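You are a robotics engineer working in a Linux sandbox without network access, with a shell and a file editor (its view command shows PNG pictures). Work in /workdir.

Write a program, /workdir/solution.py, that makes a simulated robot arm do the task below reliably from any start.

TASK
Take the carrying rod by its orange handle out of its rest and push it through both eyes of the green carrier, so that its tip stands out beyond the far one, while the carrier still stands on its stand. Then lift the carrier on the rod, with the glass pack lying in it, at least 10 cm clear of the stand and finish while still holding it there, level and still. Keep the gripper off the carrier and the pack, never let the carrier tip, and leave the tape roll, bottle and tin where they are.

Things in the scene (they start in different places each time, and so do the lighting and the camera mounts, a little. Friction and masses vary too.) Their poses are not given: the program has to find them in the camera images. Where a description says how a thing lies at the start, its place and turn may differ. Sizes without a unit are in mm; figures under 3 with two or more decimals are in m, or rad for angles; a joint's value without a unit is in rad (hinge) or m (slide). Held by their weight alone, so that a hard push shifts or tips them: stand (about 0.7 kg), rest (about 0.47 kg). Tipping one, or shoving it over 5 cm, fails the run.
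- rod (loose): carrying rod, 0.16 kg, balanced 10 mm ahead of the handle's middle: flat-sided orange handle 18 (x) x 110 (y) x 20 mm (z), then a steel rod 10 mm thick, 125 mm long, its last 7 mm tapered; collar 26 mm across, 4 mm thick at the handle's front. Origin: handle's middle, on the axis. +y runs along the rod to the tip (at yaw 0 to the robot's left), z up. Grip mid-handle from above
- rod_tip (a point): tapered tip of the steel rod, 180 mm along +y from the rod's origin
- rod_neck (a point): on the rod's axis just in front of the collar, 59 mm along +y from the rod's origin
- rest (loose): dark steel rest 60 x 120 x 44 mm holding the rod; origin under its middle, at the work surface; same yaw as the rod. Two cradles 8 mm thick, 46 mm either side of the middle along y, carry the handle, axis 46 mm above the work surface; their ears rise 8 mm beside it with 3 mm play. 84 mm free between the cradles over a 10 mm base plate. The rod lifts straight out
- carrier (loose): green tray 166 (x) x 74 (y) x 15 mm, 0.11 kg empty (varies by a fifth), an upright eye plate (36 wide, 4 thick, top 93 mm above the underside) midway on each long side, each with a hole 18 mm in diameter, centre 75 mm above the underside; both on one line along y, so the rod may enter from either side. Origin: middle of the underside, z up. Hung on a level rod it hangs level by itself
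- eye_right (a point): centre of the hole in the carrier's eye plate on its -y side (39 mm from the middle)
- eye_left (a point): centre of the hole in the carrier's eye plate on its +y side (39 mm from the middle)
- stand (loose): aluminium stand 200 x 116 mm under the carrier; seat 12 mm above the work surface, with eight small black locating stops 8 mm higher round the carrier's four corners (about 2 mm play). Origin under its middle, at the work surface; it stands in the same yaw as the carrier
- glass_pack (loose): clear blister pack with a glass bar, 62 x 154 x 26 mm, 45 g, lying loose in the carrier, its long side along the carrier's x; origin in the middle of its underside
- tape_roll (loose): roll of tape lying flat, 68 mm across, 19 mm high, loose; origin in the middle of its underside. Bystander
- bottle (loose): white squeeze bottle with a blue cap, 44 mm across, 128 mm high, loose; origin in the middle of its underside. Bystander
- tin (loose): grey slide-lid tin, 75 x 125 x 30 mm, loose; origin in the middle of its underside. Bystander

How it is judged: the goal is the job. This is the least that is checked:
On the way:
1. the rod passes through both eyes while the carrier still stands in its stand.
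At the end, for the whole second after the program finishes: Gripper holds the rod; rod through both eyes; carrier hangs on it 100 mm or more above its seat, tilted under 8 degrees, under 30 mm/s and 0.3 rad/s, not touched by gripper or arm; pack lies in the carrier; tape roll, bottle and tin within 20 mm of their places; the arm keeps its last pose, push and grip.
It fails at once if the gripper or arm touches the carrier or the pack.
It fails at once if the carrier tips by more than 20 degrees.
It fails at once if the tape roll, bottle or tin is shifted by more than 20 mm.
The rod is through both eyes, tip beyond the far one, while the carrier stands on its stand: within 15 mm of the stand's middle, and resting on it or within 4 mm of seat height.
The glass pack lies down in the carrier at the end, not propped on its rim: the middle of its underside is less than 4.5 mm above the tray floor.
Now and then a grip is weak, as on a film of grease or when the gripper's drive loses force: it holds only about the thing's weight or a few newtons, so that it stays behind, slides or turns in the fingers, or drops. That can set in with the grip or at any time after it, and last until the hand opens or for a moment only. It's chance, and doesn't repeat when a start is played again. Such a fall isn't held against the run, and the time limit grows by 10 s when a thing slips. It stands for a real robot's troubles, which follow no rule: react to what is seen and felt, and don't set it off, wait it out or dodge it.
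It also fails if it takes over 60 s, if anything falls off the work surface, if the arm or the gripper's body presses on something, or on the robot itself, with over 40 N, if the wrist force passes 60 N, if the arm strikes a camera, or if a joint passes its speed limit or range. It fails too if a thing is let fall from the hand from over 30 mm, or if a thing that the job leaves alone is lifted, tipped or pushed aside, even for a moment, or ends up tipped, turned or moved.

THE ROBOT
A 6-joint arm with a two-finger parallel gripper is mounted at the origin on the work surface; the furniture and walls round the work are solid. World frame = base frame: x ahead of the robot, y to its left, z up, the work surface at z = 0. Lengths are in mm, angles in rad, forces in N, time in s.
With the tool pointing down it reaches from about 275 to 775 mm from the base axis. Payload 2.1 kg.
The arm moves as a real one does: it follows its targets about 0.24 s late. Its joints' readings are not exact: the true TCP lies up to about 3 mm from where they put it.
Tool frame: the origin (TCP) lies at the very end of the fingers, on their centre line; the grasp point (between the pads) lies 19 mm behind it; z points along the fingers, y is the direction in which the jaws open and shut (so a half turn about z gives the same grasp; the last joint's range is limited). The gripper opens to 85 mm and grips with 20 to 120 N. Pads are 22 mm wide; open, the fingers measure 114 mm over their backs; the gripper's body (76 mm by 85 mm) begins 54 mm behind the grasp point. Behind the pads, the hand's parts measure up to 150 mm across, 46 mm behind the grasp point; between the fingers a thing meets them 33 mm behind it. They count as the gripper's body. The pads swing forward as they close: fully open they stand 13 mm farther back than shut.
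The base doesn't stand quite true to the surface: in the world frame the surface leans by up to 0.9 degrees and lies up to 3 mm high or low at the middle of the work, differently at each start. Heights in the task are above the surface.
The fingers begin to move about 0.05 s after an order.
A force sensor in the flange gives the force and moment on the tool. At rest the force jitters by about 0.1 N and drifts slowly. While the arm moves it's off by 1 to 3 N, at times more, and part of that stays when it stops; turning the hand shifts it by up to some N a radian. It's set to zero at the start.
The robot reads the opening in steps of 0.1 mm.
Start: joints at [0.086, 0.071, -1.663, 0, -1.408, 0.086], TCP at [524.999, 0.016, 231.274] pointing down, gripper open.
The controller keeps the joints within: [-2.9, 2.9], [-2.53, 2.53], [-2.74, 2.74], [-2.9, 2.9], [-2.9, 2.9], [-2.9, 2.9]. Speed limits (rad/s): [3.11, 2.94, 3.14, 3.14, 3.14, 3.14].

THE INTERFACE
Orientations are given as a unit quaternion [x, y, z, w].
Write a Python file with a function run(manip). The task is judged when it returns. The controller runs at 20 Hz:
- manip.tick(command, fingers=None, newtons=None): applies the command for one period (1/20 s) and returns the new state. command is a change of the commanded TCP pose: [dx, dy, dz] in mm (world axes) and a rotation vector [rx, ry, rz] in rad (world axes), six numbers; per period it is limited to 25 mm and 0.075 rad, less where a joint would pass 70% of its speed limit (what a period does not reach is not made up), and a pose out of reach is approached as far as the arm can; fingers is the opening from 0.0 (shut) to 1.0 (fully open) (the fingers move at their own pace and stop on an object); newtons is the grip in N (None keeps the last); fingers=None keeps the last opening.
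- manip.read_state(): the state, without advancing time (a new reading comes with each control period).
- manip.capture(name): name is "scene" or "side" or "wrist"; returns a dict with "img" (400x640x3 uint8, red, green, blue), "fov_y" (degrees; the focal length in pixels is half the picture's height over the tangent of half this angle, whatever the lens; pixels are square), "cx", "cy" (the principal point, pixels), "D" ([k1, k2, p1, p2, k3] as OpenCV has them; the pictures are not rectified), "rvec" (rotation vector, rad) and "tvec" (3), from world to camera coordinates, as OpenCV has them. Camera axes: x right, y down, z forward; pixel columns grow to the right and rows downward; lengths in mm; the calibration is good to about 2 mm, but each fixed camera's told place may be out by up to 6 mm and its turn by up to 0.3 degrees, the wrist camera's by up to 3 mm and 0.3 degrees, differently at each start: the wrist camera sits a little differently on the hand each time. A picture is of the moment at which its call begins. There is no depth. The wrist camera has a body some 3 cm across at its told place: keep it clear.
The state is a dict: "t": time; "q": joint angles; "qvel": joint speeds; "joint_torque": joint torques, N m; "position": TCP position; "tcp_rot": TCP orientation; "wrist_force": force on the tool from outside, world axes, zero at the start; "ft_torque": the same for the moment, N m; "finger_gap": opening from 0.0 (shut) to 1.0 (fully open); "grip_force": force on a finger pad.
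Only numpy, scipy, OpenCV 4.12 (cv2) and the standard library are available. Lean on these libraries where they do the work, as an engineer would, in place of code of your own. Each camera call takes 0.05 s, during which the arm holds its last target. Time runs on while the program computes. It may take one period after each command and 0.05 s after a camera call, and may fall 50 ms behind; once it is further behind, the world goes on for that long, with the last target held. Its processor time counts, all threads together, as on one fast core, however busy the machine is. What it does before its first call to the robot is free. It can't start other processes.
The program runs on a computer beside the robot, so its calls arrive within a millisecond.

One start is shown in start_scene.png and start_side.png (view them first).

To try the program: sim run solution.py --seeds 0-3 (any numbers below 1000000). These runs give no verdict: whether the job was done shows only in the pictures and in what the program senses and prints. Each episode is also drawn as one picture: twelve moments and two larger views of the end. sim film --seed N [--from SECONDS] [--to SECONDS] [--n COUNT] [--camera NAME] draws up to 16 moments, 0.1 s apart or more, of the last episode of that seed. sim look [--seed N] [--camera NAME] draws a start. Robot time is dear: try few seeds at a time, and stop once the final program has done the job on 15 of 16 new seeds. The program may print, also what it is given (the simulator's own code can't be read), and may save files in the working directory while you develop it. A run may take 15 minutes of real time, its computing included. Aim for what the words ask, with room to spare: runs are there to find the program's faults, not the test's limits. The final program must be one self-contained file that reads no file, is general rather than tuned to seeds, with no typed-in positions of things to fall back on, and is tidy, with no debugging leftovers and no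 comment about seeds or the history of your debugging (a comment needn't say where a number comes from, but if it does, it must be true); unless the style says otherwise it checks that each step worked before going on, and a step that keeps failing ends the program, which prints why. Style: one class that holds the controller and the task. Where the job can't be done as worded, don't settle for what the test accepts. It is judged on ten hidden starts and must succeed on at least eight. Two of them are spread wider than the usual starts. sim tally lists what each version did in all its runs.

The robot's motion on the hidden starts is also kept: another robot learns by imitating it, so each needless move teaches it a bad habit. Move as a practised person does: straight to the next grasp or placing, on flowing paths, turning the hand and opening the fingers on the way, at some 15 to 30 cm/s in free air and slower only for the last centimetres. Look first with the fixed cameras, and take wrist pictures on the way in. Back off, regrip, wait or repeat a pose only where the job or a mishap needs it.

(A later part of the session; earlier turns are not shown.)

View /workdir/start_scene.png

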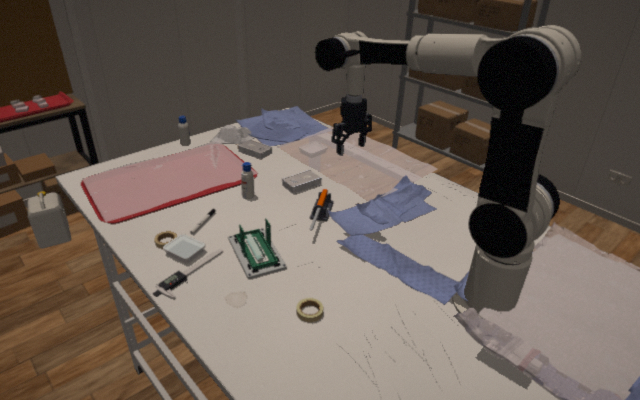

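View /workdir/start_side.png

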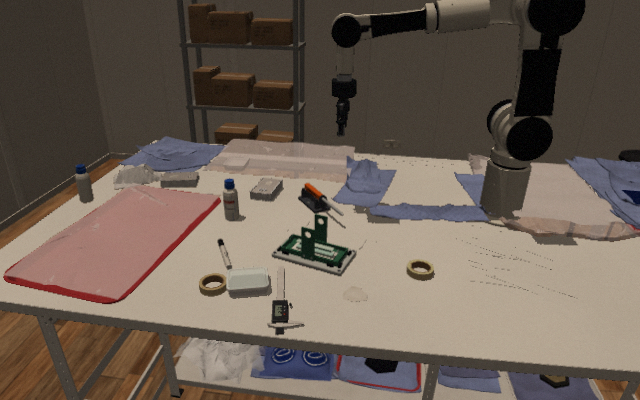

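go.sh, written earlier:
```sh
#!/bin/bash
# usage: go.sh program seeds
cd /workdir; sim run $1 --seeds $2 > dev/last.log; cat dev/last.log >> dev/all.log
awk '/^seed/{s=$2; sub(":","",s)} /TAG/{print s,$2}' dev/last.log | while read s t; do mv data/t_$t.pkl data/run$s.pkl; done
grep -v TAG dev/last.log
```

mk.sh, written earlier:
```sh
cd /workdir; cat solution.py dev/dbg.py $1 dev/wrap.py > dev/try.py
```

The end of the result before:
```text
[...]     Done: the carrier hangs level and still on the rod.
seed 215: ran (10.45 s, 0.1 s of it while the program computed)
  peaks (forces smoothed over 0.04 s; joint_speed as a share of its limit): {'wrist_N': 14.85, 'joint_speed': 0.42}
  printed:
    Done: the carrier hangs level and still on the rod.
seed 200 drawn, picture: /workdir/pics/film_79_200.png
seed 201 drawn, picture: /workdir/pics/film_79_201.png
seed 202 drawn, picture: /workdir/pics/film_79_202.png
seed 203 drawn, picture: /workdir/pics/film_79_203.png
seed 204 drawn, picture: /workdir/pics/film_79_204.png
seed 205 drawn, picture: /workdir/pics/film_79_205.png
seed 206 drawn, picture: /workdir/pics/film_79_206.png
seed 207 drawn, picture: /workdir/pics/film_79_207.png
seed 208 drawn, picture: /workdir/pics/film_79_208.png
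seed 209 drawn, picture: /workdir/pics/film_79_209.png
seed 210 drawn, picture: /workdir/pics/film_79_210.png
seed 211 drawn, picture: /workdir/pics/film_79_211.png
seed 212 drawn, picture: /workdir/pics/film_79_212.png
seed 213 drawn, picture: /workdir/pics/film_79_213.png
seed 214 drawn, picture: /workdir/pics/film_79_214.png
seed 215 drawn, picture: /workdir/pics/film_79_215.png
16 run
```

```bash
cd /workdir; python3 - <<'E'
import cv2,numpy as np
I=[]
for s in range(200,216):
    im=cv2.imread(f'pics/film_79_{s}.png')[675:]
    t=np.hstack([cv2.resize(im[:,:600],(320,240),interpolation=cv2.INTER_AREA),im[110:350,750:1070]]); cv2.putText(t,str(s),(325,20),0,.6,(0,0,255),2); I.append(t)
I+=[I[0]*0]*2
cv2.imwrite('pics/z.png',np.vstack([np.hstack(I[i:i+3]) for i in range(0,18,3)]))
E
sim film --seed 212 --from 3 --to 10.5 --n 16 --camera wrist | tee dev/f.txt; cp $(awk '{print $2}' dev/f.txt) pics/z2.png
```

View /workdir/pics/z.png

View /workdir/pics/z2.png

```text
picture: /workdir/pics/part_1_212.png
```

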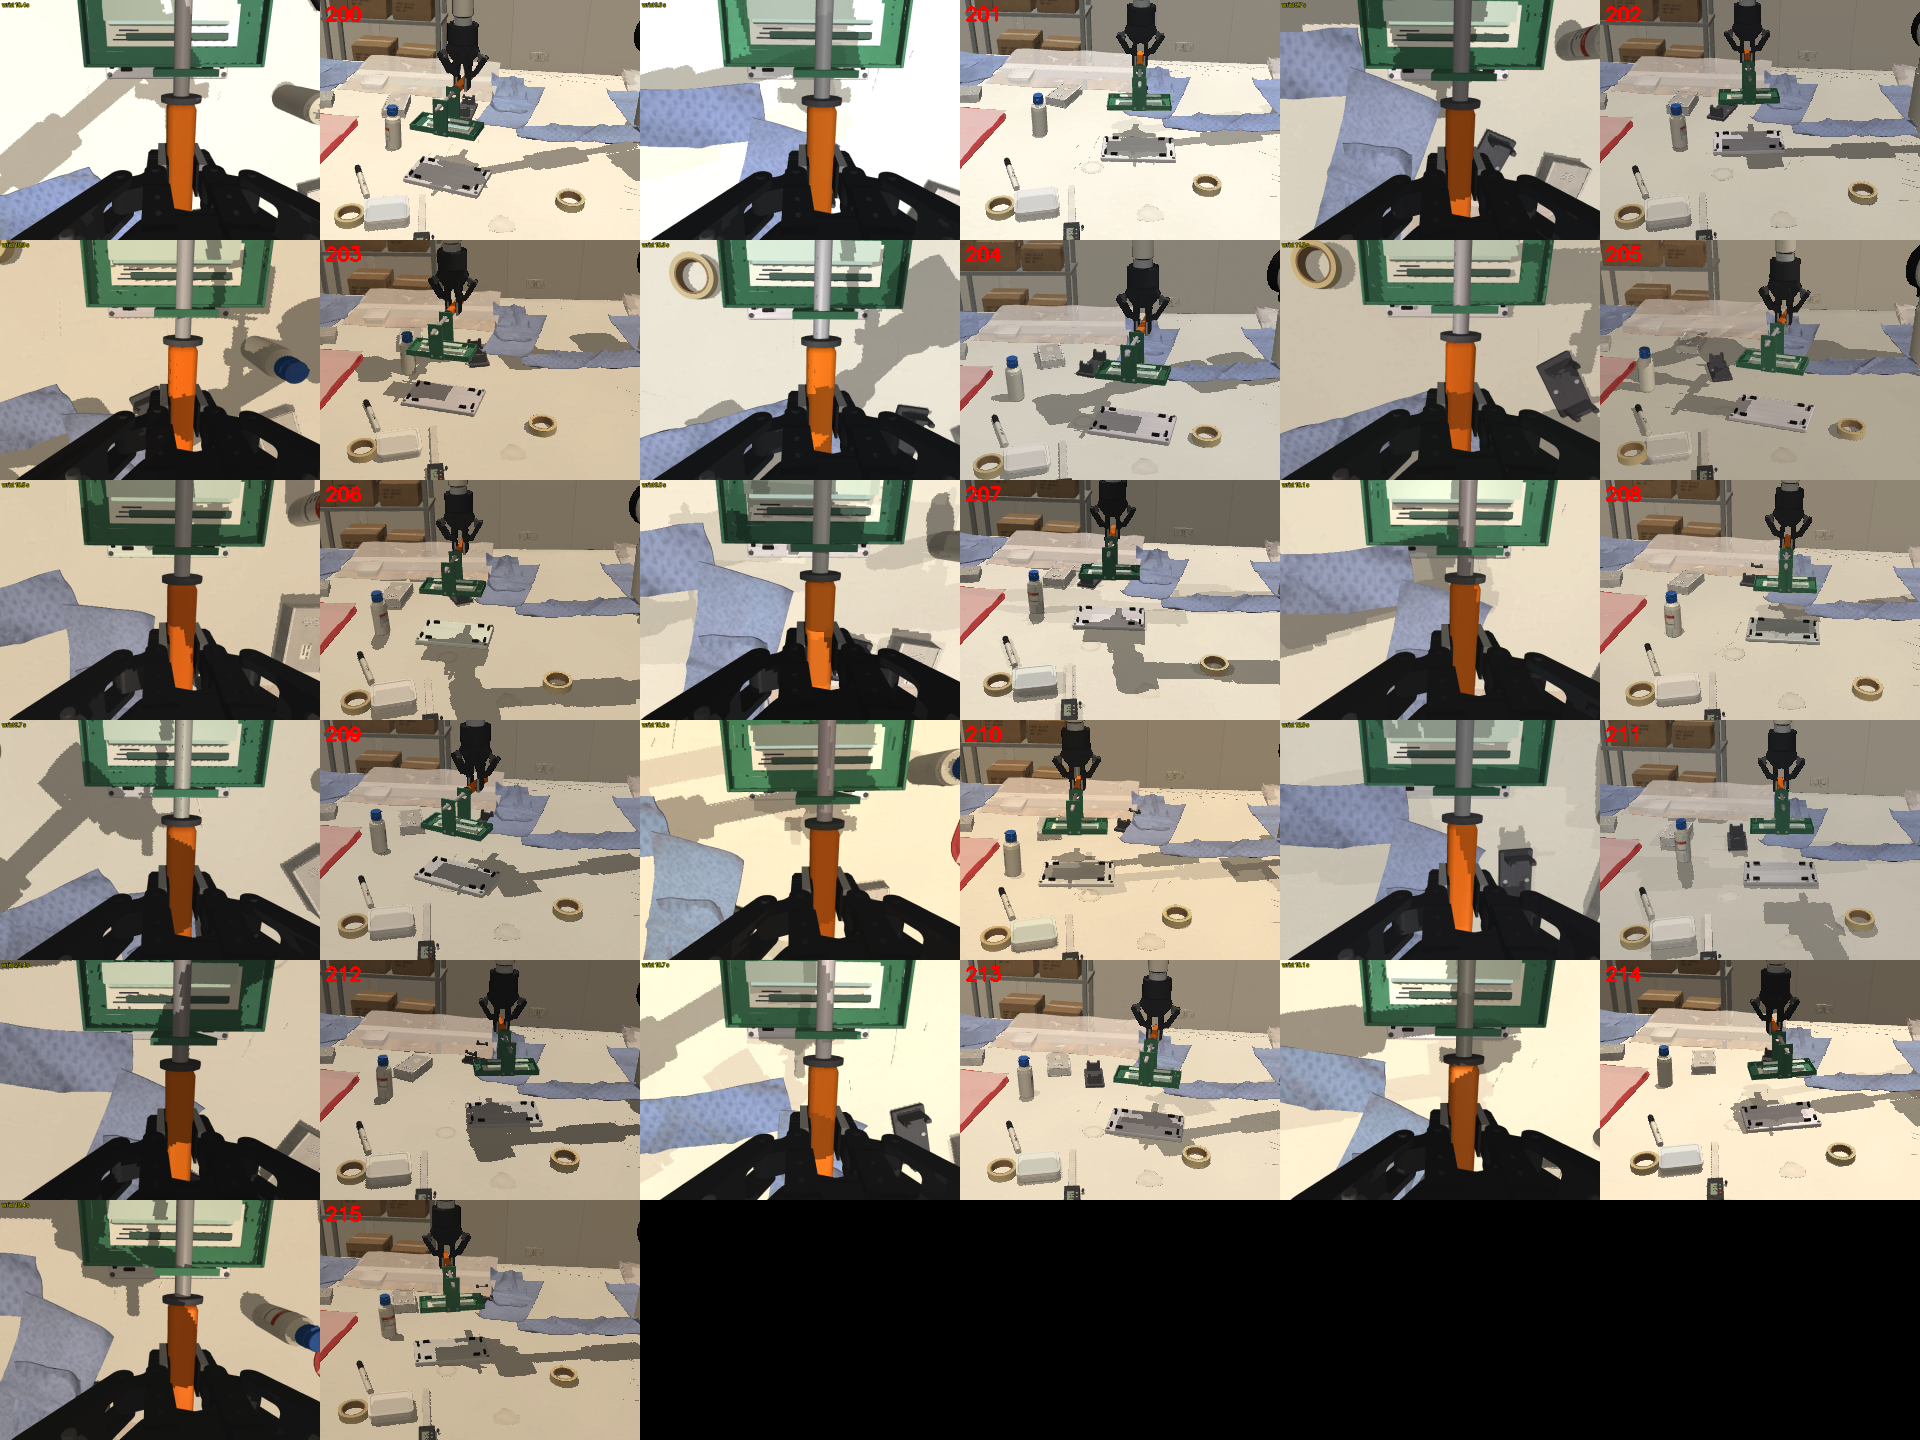

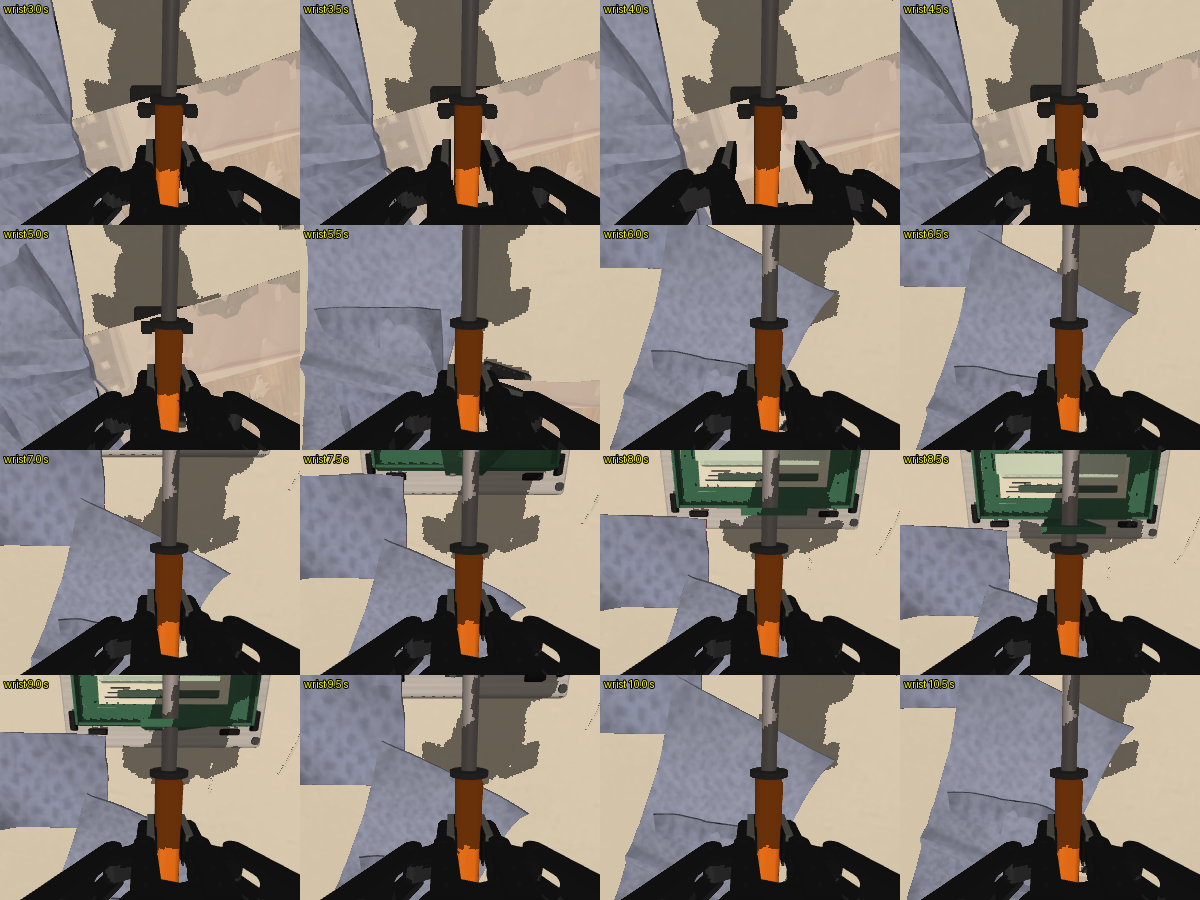

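```bash
cd /workdir; sh dev/mk.sh; dev/go.sh dev/try.py 212
cat > dev/t8.py <<'E'
import sys; sys.path[:0]=['dev','.']
import solution as m, numpy as np, cv2
from replay import Replay
for n in sys.argv[1:]:
    R=Replay(n); T=m.CarrierLift(R); T.survey(); T.approach(); T.grip(); P=T.poses; out=[]
    while True:
        v=T.look('wrist'); e=np.linalg.inv(T.pictured_rod())@P['carrier']
        if e[2,3]<-79 and e[1,3]<130: break
        if e[1,3]<130:
            X,sh=T.track(v,'carrier',P['carrier'],[5]*3+[.05]*3)
            out.append((round(float(e[1,3]-113),1),round(float(sh),2),m.apply(np.linalg.inv(T.pictured_rod())@X,(0,41,75)).round(1).tolist()))
    print(n,out)
E
python3 dev/t8.py 212 5 8 3
PYTHONPATH=dev python3 - <<'E'
from ed import edit
edit('solution.py',
('''    for plate, other, eye in zip(plates, plates[::-1], EYES):
        free = (other.distance(plate.pixels) > 2) & (plate.points[:, 2] > 18)
''','''    border = 15 * view.focal / max(T[2, 3], 1.0)    # a plate doesn't show against the tray's border
    for plate, other, eye in zip(plates, plates[::-1], EYES):
        off_tray = tray.distance(plate.pixels)
        free = ((other.distance(plate.pixels) > 2) & (plate.points[:, 2] > 18)
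                & ((off_tray > 2) | (off_tray < -border)))
'''))
E
echo after; python3 dev/t8.py 212 5 8 3
```

```text
seed 212: ran (9.98 s, 0.08 s of it while the program computed)
  peaks (forces smoothed over 0.04 s; joint_speed as a share of its limit): {'wrist_N': 14.63, 'joint_speed': 0.46}
  printed:
    survey [ 563.41 -153.1    48.46   -0.05   -0.63  -18.64] [450.62 218.27  12.25  -0.22  -0.58  11.48] [1.   0.75 0.96 0.77 1.   0.86]
    grip t=2.73 rod [ 567.69 -154.46   48.57   -0.52   -0.36  -18.93] car [452.76 217.63  11.27  -0.5   -0.29  11.74] gap 16.0 F 117
       wrist [-0.56  2.23  1.23 -0.28 -0.27 -0.03] arm [ 0.16 -0.14 -0.01] lag 2.8 pts [116, 104, 50, 81, 123, 72, 0]
      scene [-0.2  0.1  0.6] 0.79  scene [-0.1 -0.3  0.4] 0.78  scene [ 0.1 -1.5  0.1] 0.81  eyes t=6.48 [[1.0, 74.8, 1.6], [1.8, 152.8, 2.0]] [ 0.25 -0.47 -0.53] 0.98
      load onset 2.1..3.4
      eyes t=8.33 [[0.1, 72.8, -2.3], [0.3, 150.8, -1.4]] [ 0.6  -0.33 -0.14] 0.98
      eyes t=8.63 [[0.1, 72.8, -2.3], [0.3, 150.8, -1.5]] [ 0.6  -0.23 -0.14] 0.98
    Done: the carrier hangs level and still on the rod.
    max dev [ 0.59  2.22  0.39 -1.  ]
seed 212 drawn, picture: /workdir/pics/film_80_212.png
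1 run
212 [(10.9, 0.63, [1.5, 163.1, 1.7]), (3.6, 0.98, [1.8, 154.8, 2.0])]
5 [(11.2, 0.6, [0.3, 164.2, -0.5]), (3.8, 0.75, [0.4, 156.7, -0.2])]
8 [(11.3, 0.63, [-1.9, 163.9, -0.6]), (3.9, 0.85, [-1.7, 156.4, -0.5])]
3 [(11.3, 0.61, [-0.5, 164.3, -1.7]), (3.8, 0.85, [-0.4, 156.8, -1.6])]
after
212 [(9.6, 0.91, [1.5, 163.2, 1.4]), (2.3, 0.99, [1.8, 154.8, 1.7])]
5 [(11.2, 1.0, [0.1, 164.1, -0.3]), (3.8, 1.0, [0.4, 156.7, -0.2])]
8 [(11.2, 1.0, [-1.8, 163.9, -0.4]), (3.8, 1.0, [-1.7, 156.4, -0.5])]
3 [(11.2, 1.0, [-0.6, 164.2, -1.7]), (3.8, 1.0, [-0.4, 156.8, -1.6])]
```

```bash
cd /workdir; sim run solution.py --seeds 300-315 > dev/final.log; grep -v -e printed -e drawn dev/final.log | sed 's/peaks (.*limit)://'; python3 - <<'E'
import cv2,numpy as np,re
I=[]
for s,p in re.findall(r'seed (\d+) drawn, picture: (\S+)',open('dev/final.log').read()):
    im=cv2.imread(p)[675:]
    t=np.hstack([cv2.resize(im[:,:600],(320,240),interpolation=cv2.INTER_AREA),im[110:350,750:1070]]); cv2.putText(t,s,(325,20),0,.6,(0,0,255),2); I.append(t)
I+=[I[0]*0]*(18-len(I))
cv2.imwrite('pics/z.png',np.vstack([np.hstack(I[i:i+3]) for i in range(0,18,3)]))
E
awk 'length>100' solution.py; grep -n -i -E 'seed|debug|open\(' solution.py; sim tally solution.py
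```

View /workdir/pics/z.png

```text
seed 300: ran (9.94 s, 0.09 s of it while the program computed)
   {'wrist_N': 15.45, 'joint_speed': 0.4}
    Done: the carrier hangs level and still on the rod.
seed 301: ran (10.64 s, 0.09 s of it while the program computed)
   {'wrist_N': 12.34, 'joint_speed': 0.52}
    Done: the carrier hangs level and still on the rod.
seed 302: ran (10.62 s, 0.07 s of it while the program computed)
   {'wrist_N': 16.52, 'joint_speed': 0.47}
    Done: the carrier hangs level and still on the rod.
seed 303: ran (11.1 s, 0.1 s of it while the program computed)
   {'wrist_N': 11.22, 'joint_speed': 0.39}
    Done: the carrier hangs level and still on the rod.
seed 304: ran (10.92 s, 0.17 s of it while the program computed)
   {'wrist_N': 14.24, 'joint_speed': 0.5}
    Done: the carrier hangs level and still on the rod.
seed 305: ran (10.8 s, 0.1 s of it while the program computed)
   {'wrist_N': 11.65, 'joint_speed': 0.41}
    Done: the carrier hangs level and still on the rod.
seed 306: ran (9.89 s, 0.09 s of it while the program computed)
   {'wrist_N': 15.33, 'joint_speed': 0.45}
    Done: the carrier hangs level and still on the rod.
seed 307: ran (10.33 s, 0.08 s of it while the program computed)
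   {'wrist_N': 15.99, 'joint_speed': 0.41}
    Done: the carrier hangs level and still on the rod.
seed 308: ran (10.97 s, 0.07 s of it while the program computed)
   {'wrist_N': 13.83, 'joint_speed': 0.47}
    Done: the carrier hangs level and still on the rod.
seed 309: ran (10.42 s, 0.07 s of it while the program computed)
   {'wrist_N': 16.54, 'joint_speed': 0.46}
    Done: the carrier hangs level and still on the rod.
seed 310: ran (10.93 s, 0.08 s of it while the program computed)
   {'wrist_N': 15.86, 'joint_speed': 0.49}
    Done: the carrier hangs level and still on the rod.
seed 311: ran (11.11 s, 0.11 s of it while the program computed)
   {'wrist_N': 12.86, 'joint_speed': 0.43}
    Done: the carrier hangs level and still on the rod.
seed 312: stopped at 60.00 s: out of time (60.0 s, 0.44 s of it while the program computed)
   {'wrist_N': 15.91, 'joint_speed': 0.43}
    Attempt 1: the rod caught on an eye plate.
    Attempt 2: the rod caught on an eye plate.
    Attempt 3: the rod caught on an eye plate.
    Attempt 4: the rod caught on an eye plate.
    Attempt 5: the rod caught on an eye plate.
seed 313: ran (10.69 s, 0.09 s of it while the program computed)
   {'wrist_N': 12.11, 'joint_speed': 0.4}
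    Done: the carrier hangs level and still on the rod.
seed 314: ran (11.69 s, 0.09 s of it while the program computed)
   {'wrist_N': 13.08, 'joint_speed': 0.43}
    Attempt 1: the grip gave way before the rod reached the carrier.
    Done: the carrier hangs level and still on the rod.
seed 315: ran (10.19 s, 0.09 s of it while the program computed)
   {'wrist_N': 12.48, 'joint_speed': 0.45}
    Done: the carrier hangs level and still on the rod.
16 run
versions 1-4: 25 runs
version 5, dev/tryf.py: 1 runs, on seeds 12; peak wrist force 16 N, highest fall 0 mm, largest shift of a thing to be left alone 0 mm
version 6, dev/tryf.py: 1 runs, on seeds 13; peak wrist force 15 N, highest fall 15 mm, largest shift of a thing to be left alone 0 mm
version 7, dev/tryf.py: 1 runs, on seeds 14; peak wrist force 16 N, highest fall 66 mm, largest shift of a thing to be left alone 0 mm
version 8, dev/tryf.py: 1 runs, on seeds 13; peak wrist force 28 N, highest fall 55 mm, largest shift of a thing to be left alone 1 mm
version 9, dev/tryf.py: 1 runs, on seeds 0; peak wrist force 14 N, highest fall 58 mm, largest shift of a thing to be left alone 1 mm
version 10, dev/tryf.py: 1 runs, on seeds 13; peak wrist force 18 N, highest fall 63 mm, largest shift of a thing to be left alone 0 mm
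version 11, dev/tryf.py: 1 runs, on seeds 15; peak wrist force 14 N, highest fall 0 mm, largest shift of a thing to be left alone 2 mm
version 12, dev/try.py: 1 runs, on seeds 16; peak wrist force 12 N, highest fall 0 mm, largest shift of a thing to be left alone 0 mm
version 13, dev/try.py: 30 runs, on seeds 100-129; peak wrist force 0 N, highest fall 0 mm, largest shift of a thing to be left alone 3 mm
version 14, solution.py: 16 runs, on seeds 200-215; peak wrist force 16 N, highest fall 0 mm, largest shift of a thing to be left alone 2 mm
version 15, dev/try.py: 1 runs, on seeds 212; peak wrist force 15 N, highest fall 0 mm, largest shift of a thing to be left alone 1 mm
version 16, solution.py as it stands: 16 runs, on seeds 300-315; peak wrist force 16 N, highest fall 1 mm, largest shift of a thing to be left alone 2 mm
```

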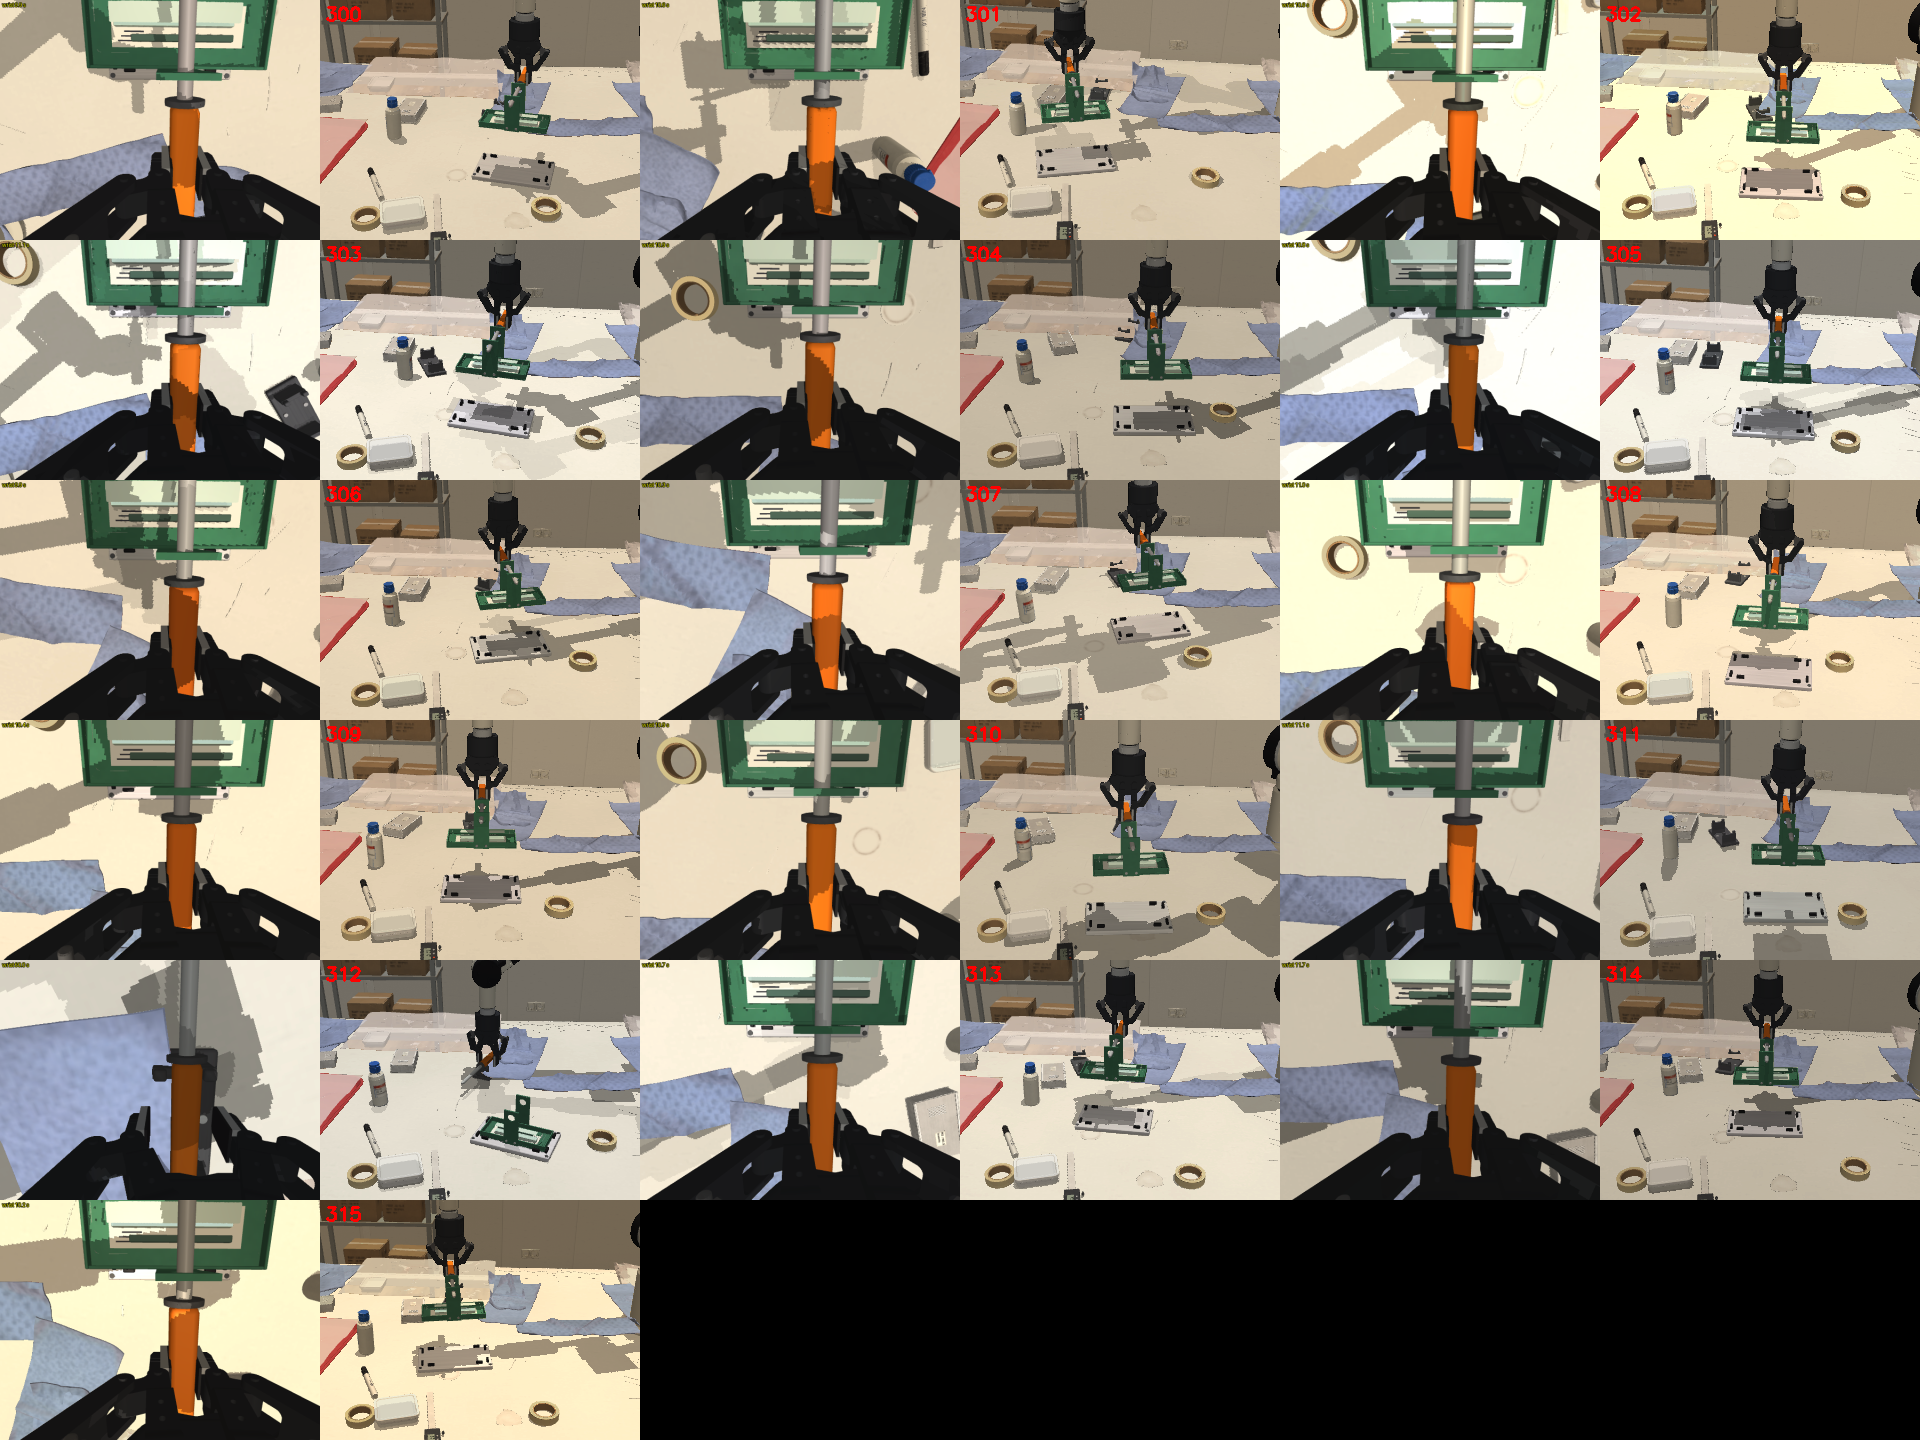

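```bash
cd /workdir; cp $(sim film --seed 312 --from 0 --to 7.5 --n 16 --camera wrist | awk '{print $2}') pics/z.png; cp $(sim film --seed 312 --from 5.1 --to 7.2 --n 8 --camera side | awk '{print $2}') pics/z2.png
```

View /workdir/pics/z.png

View /workdir/pics/z2.png

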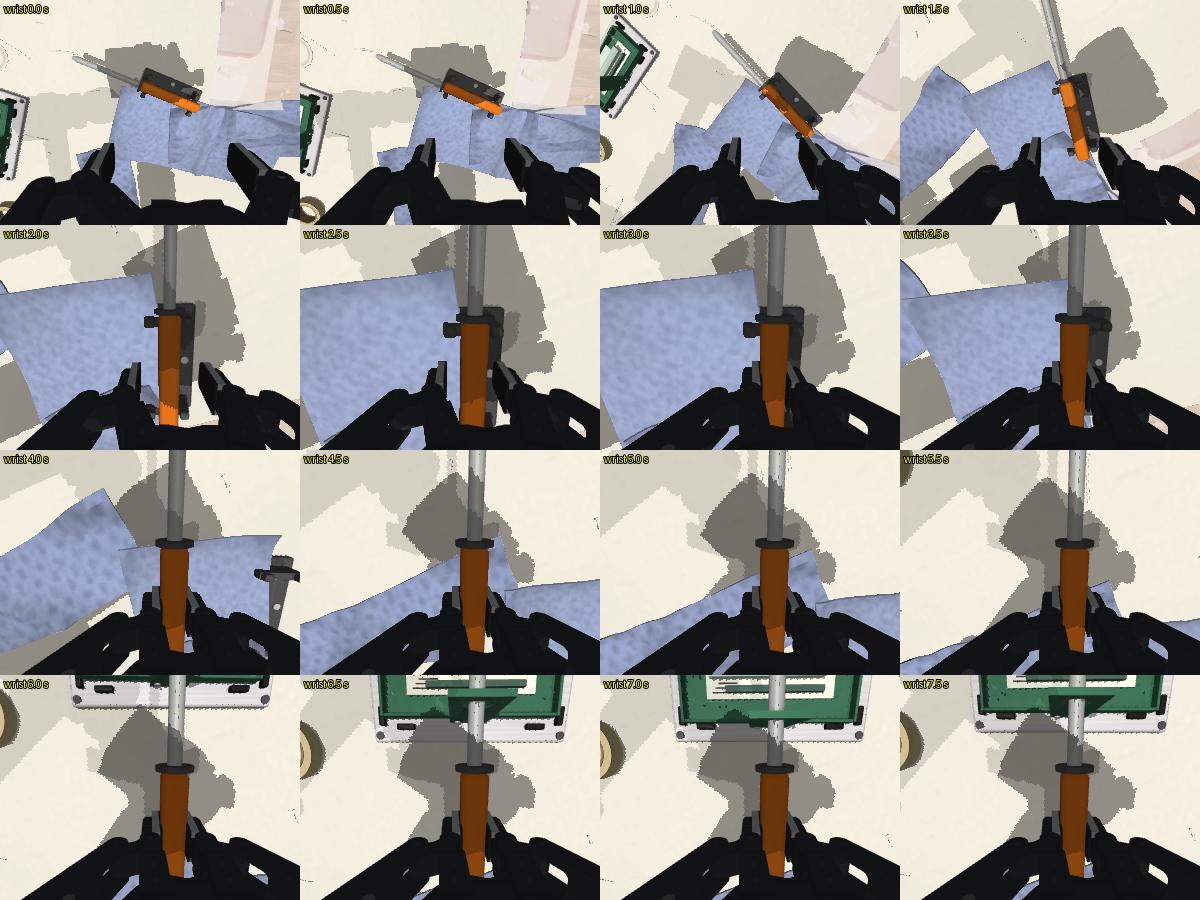

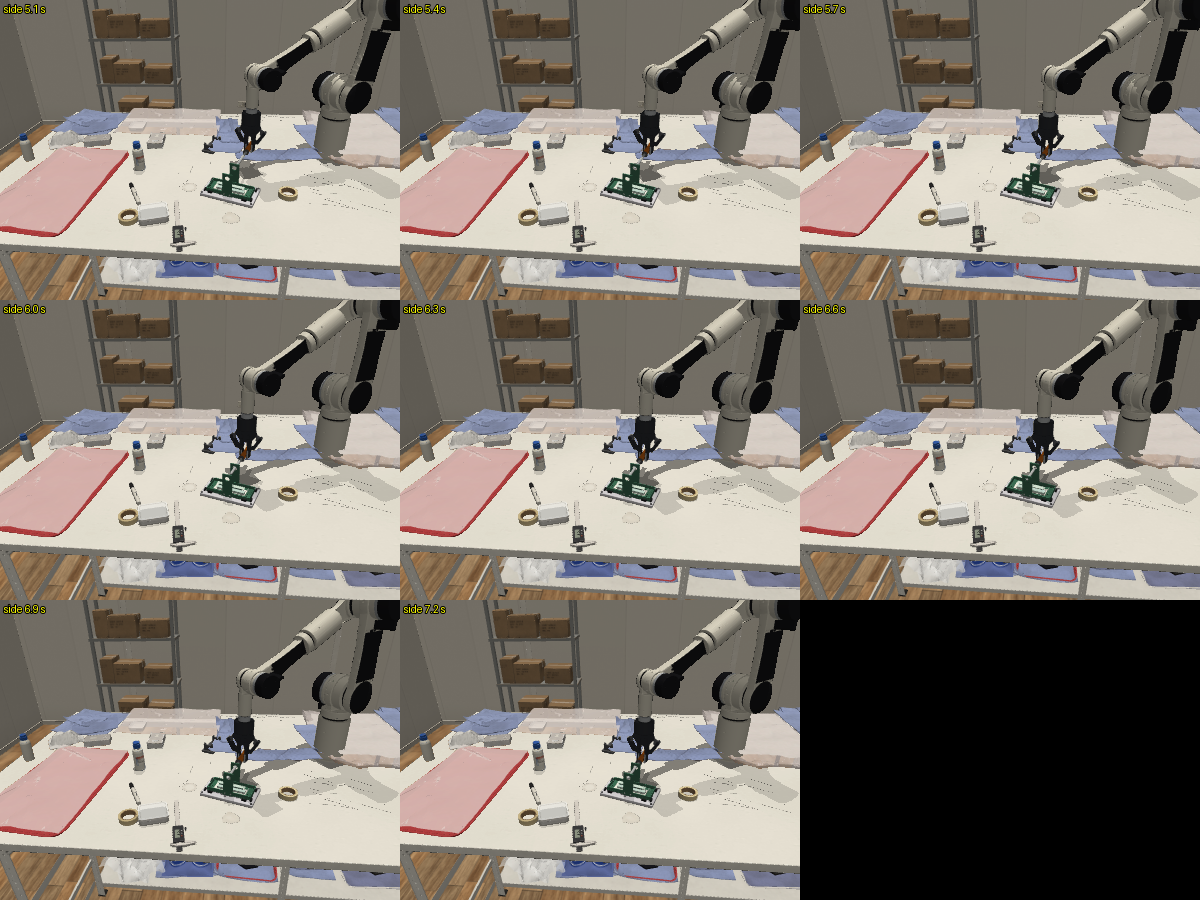

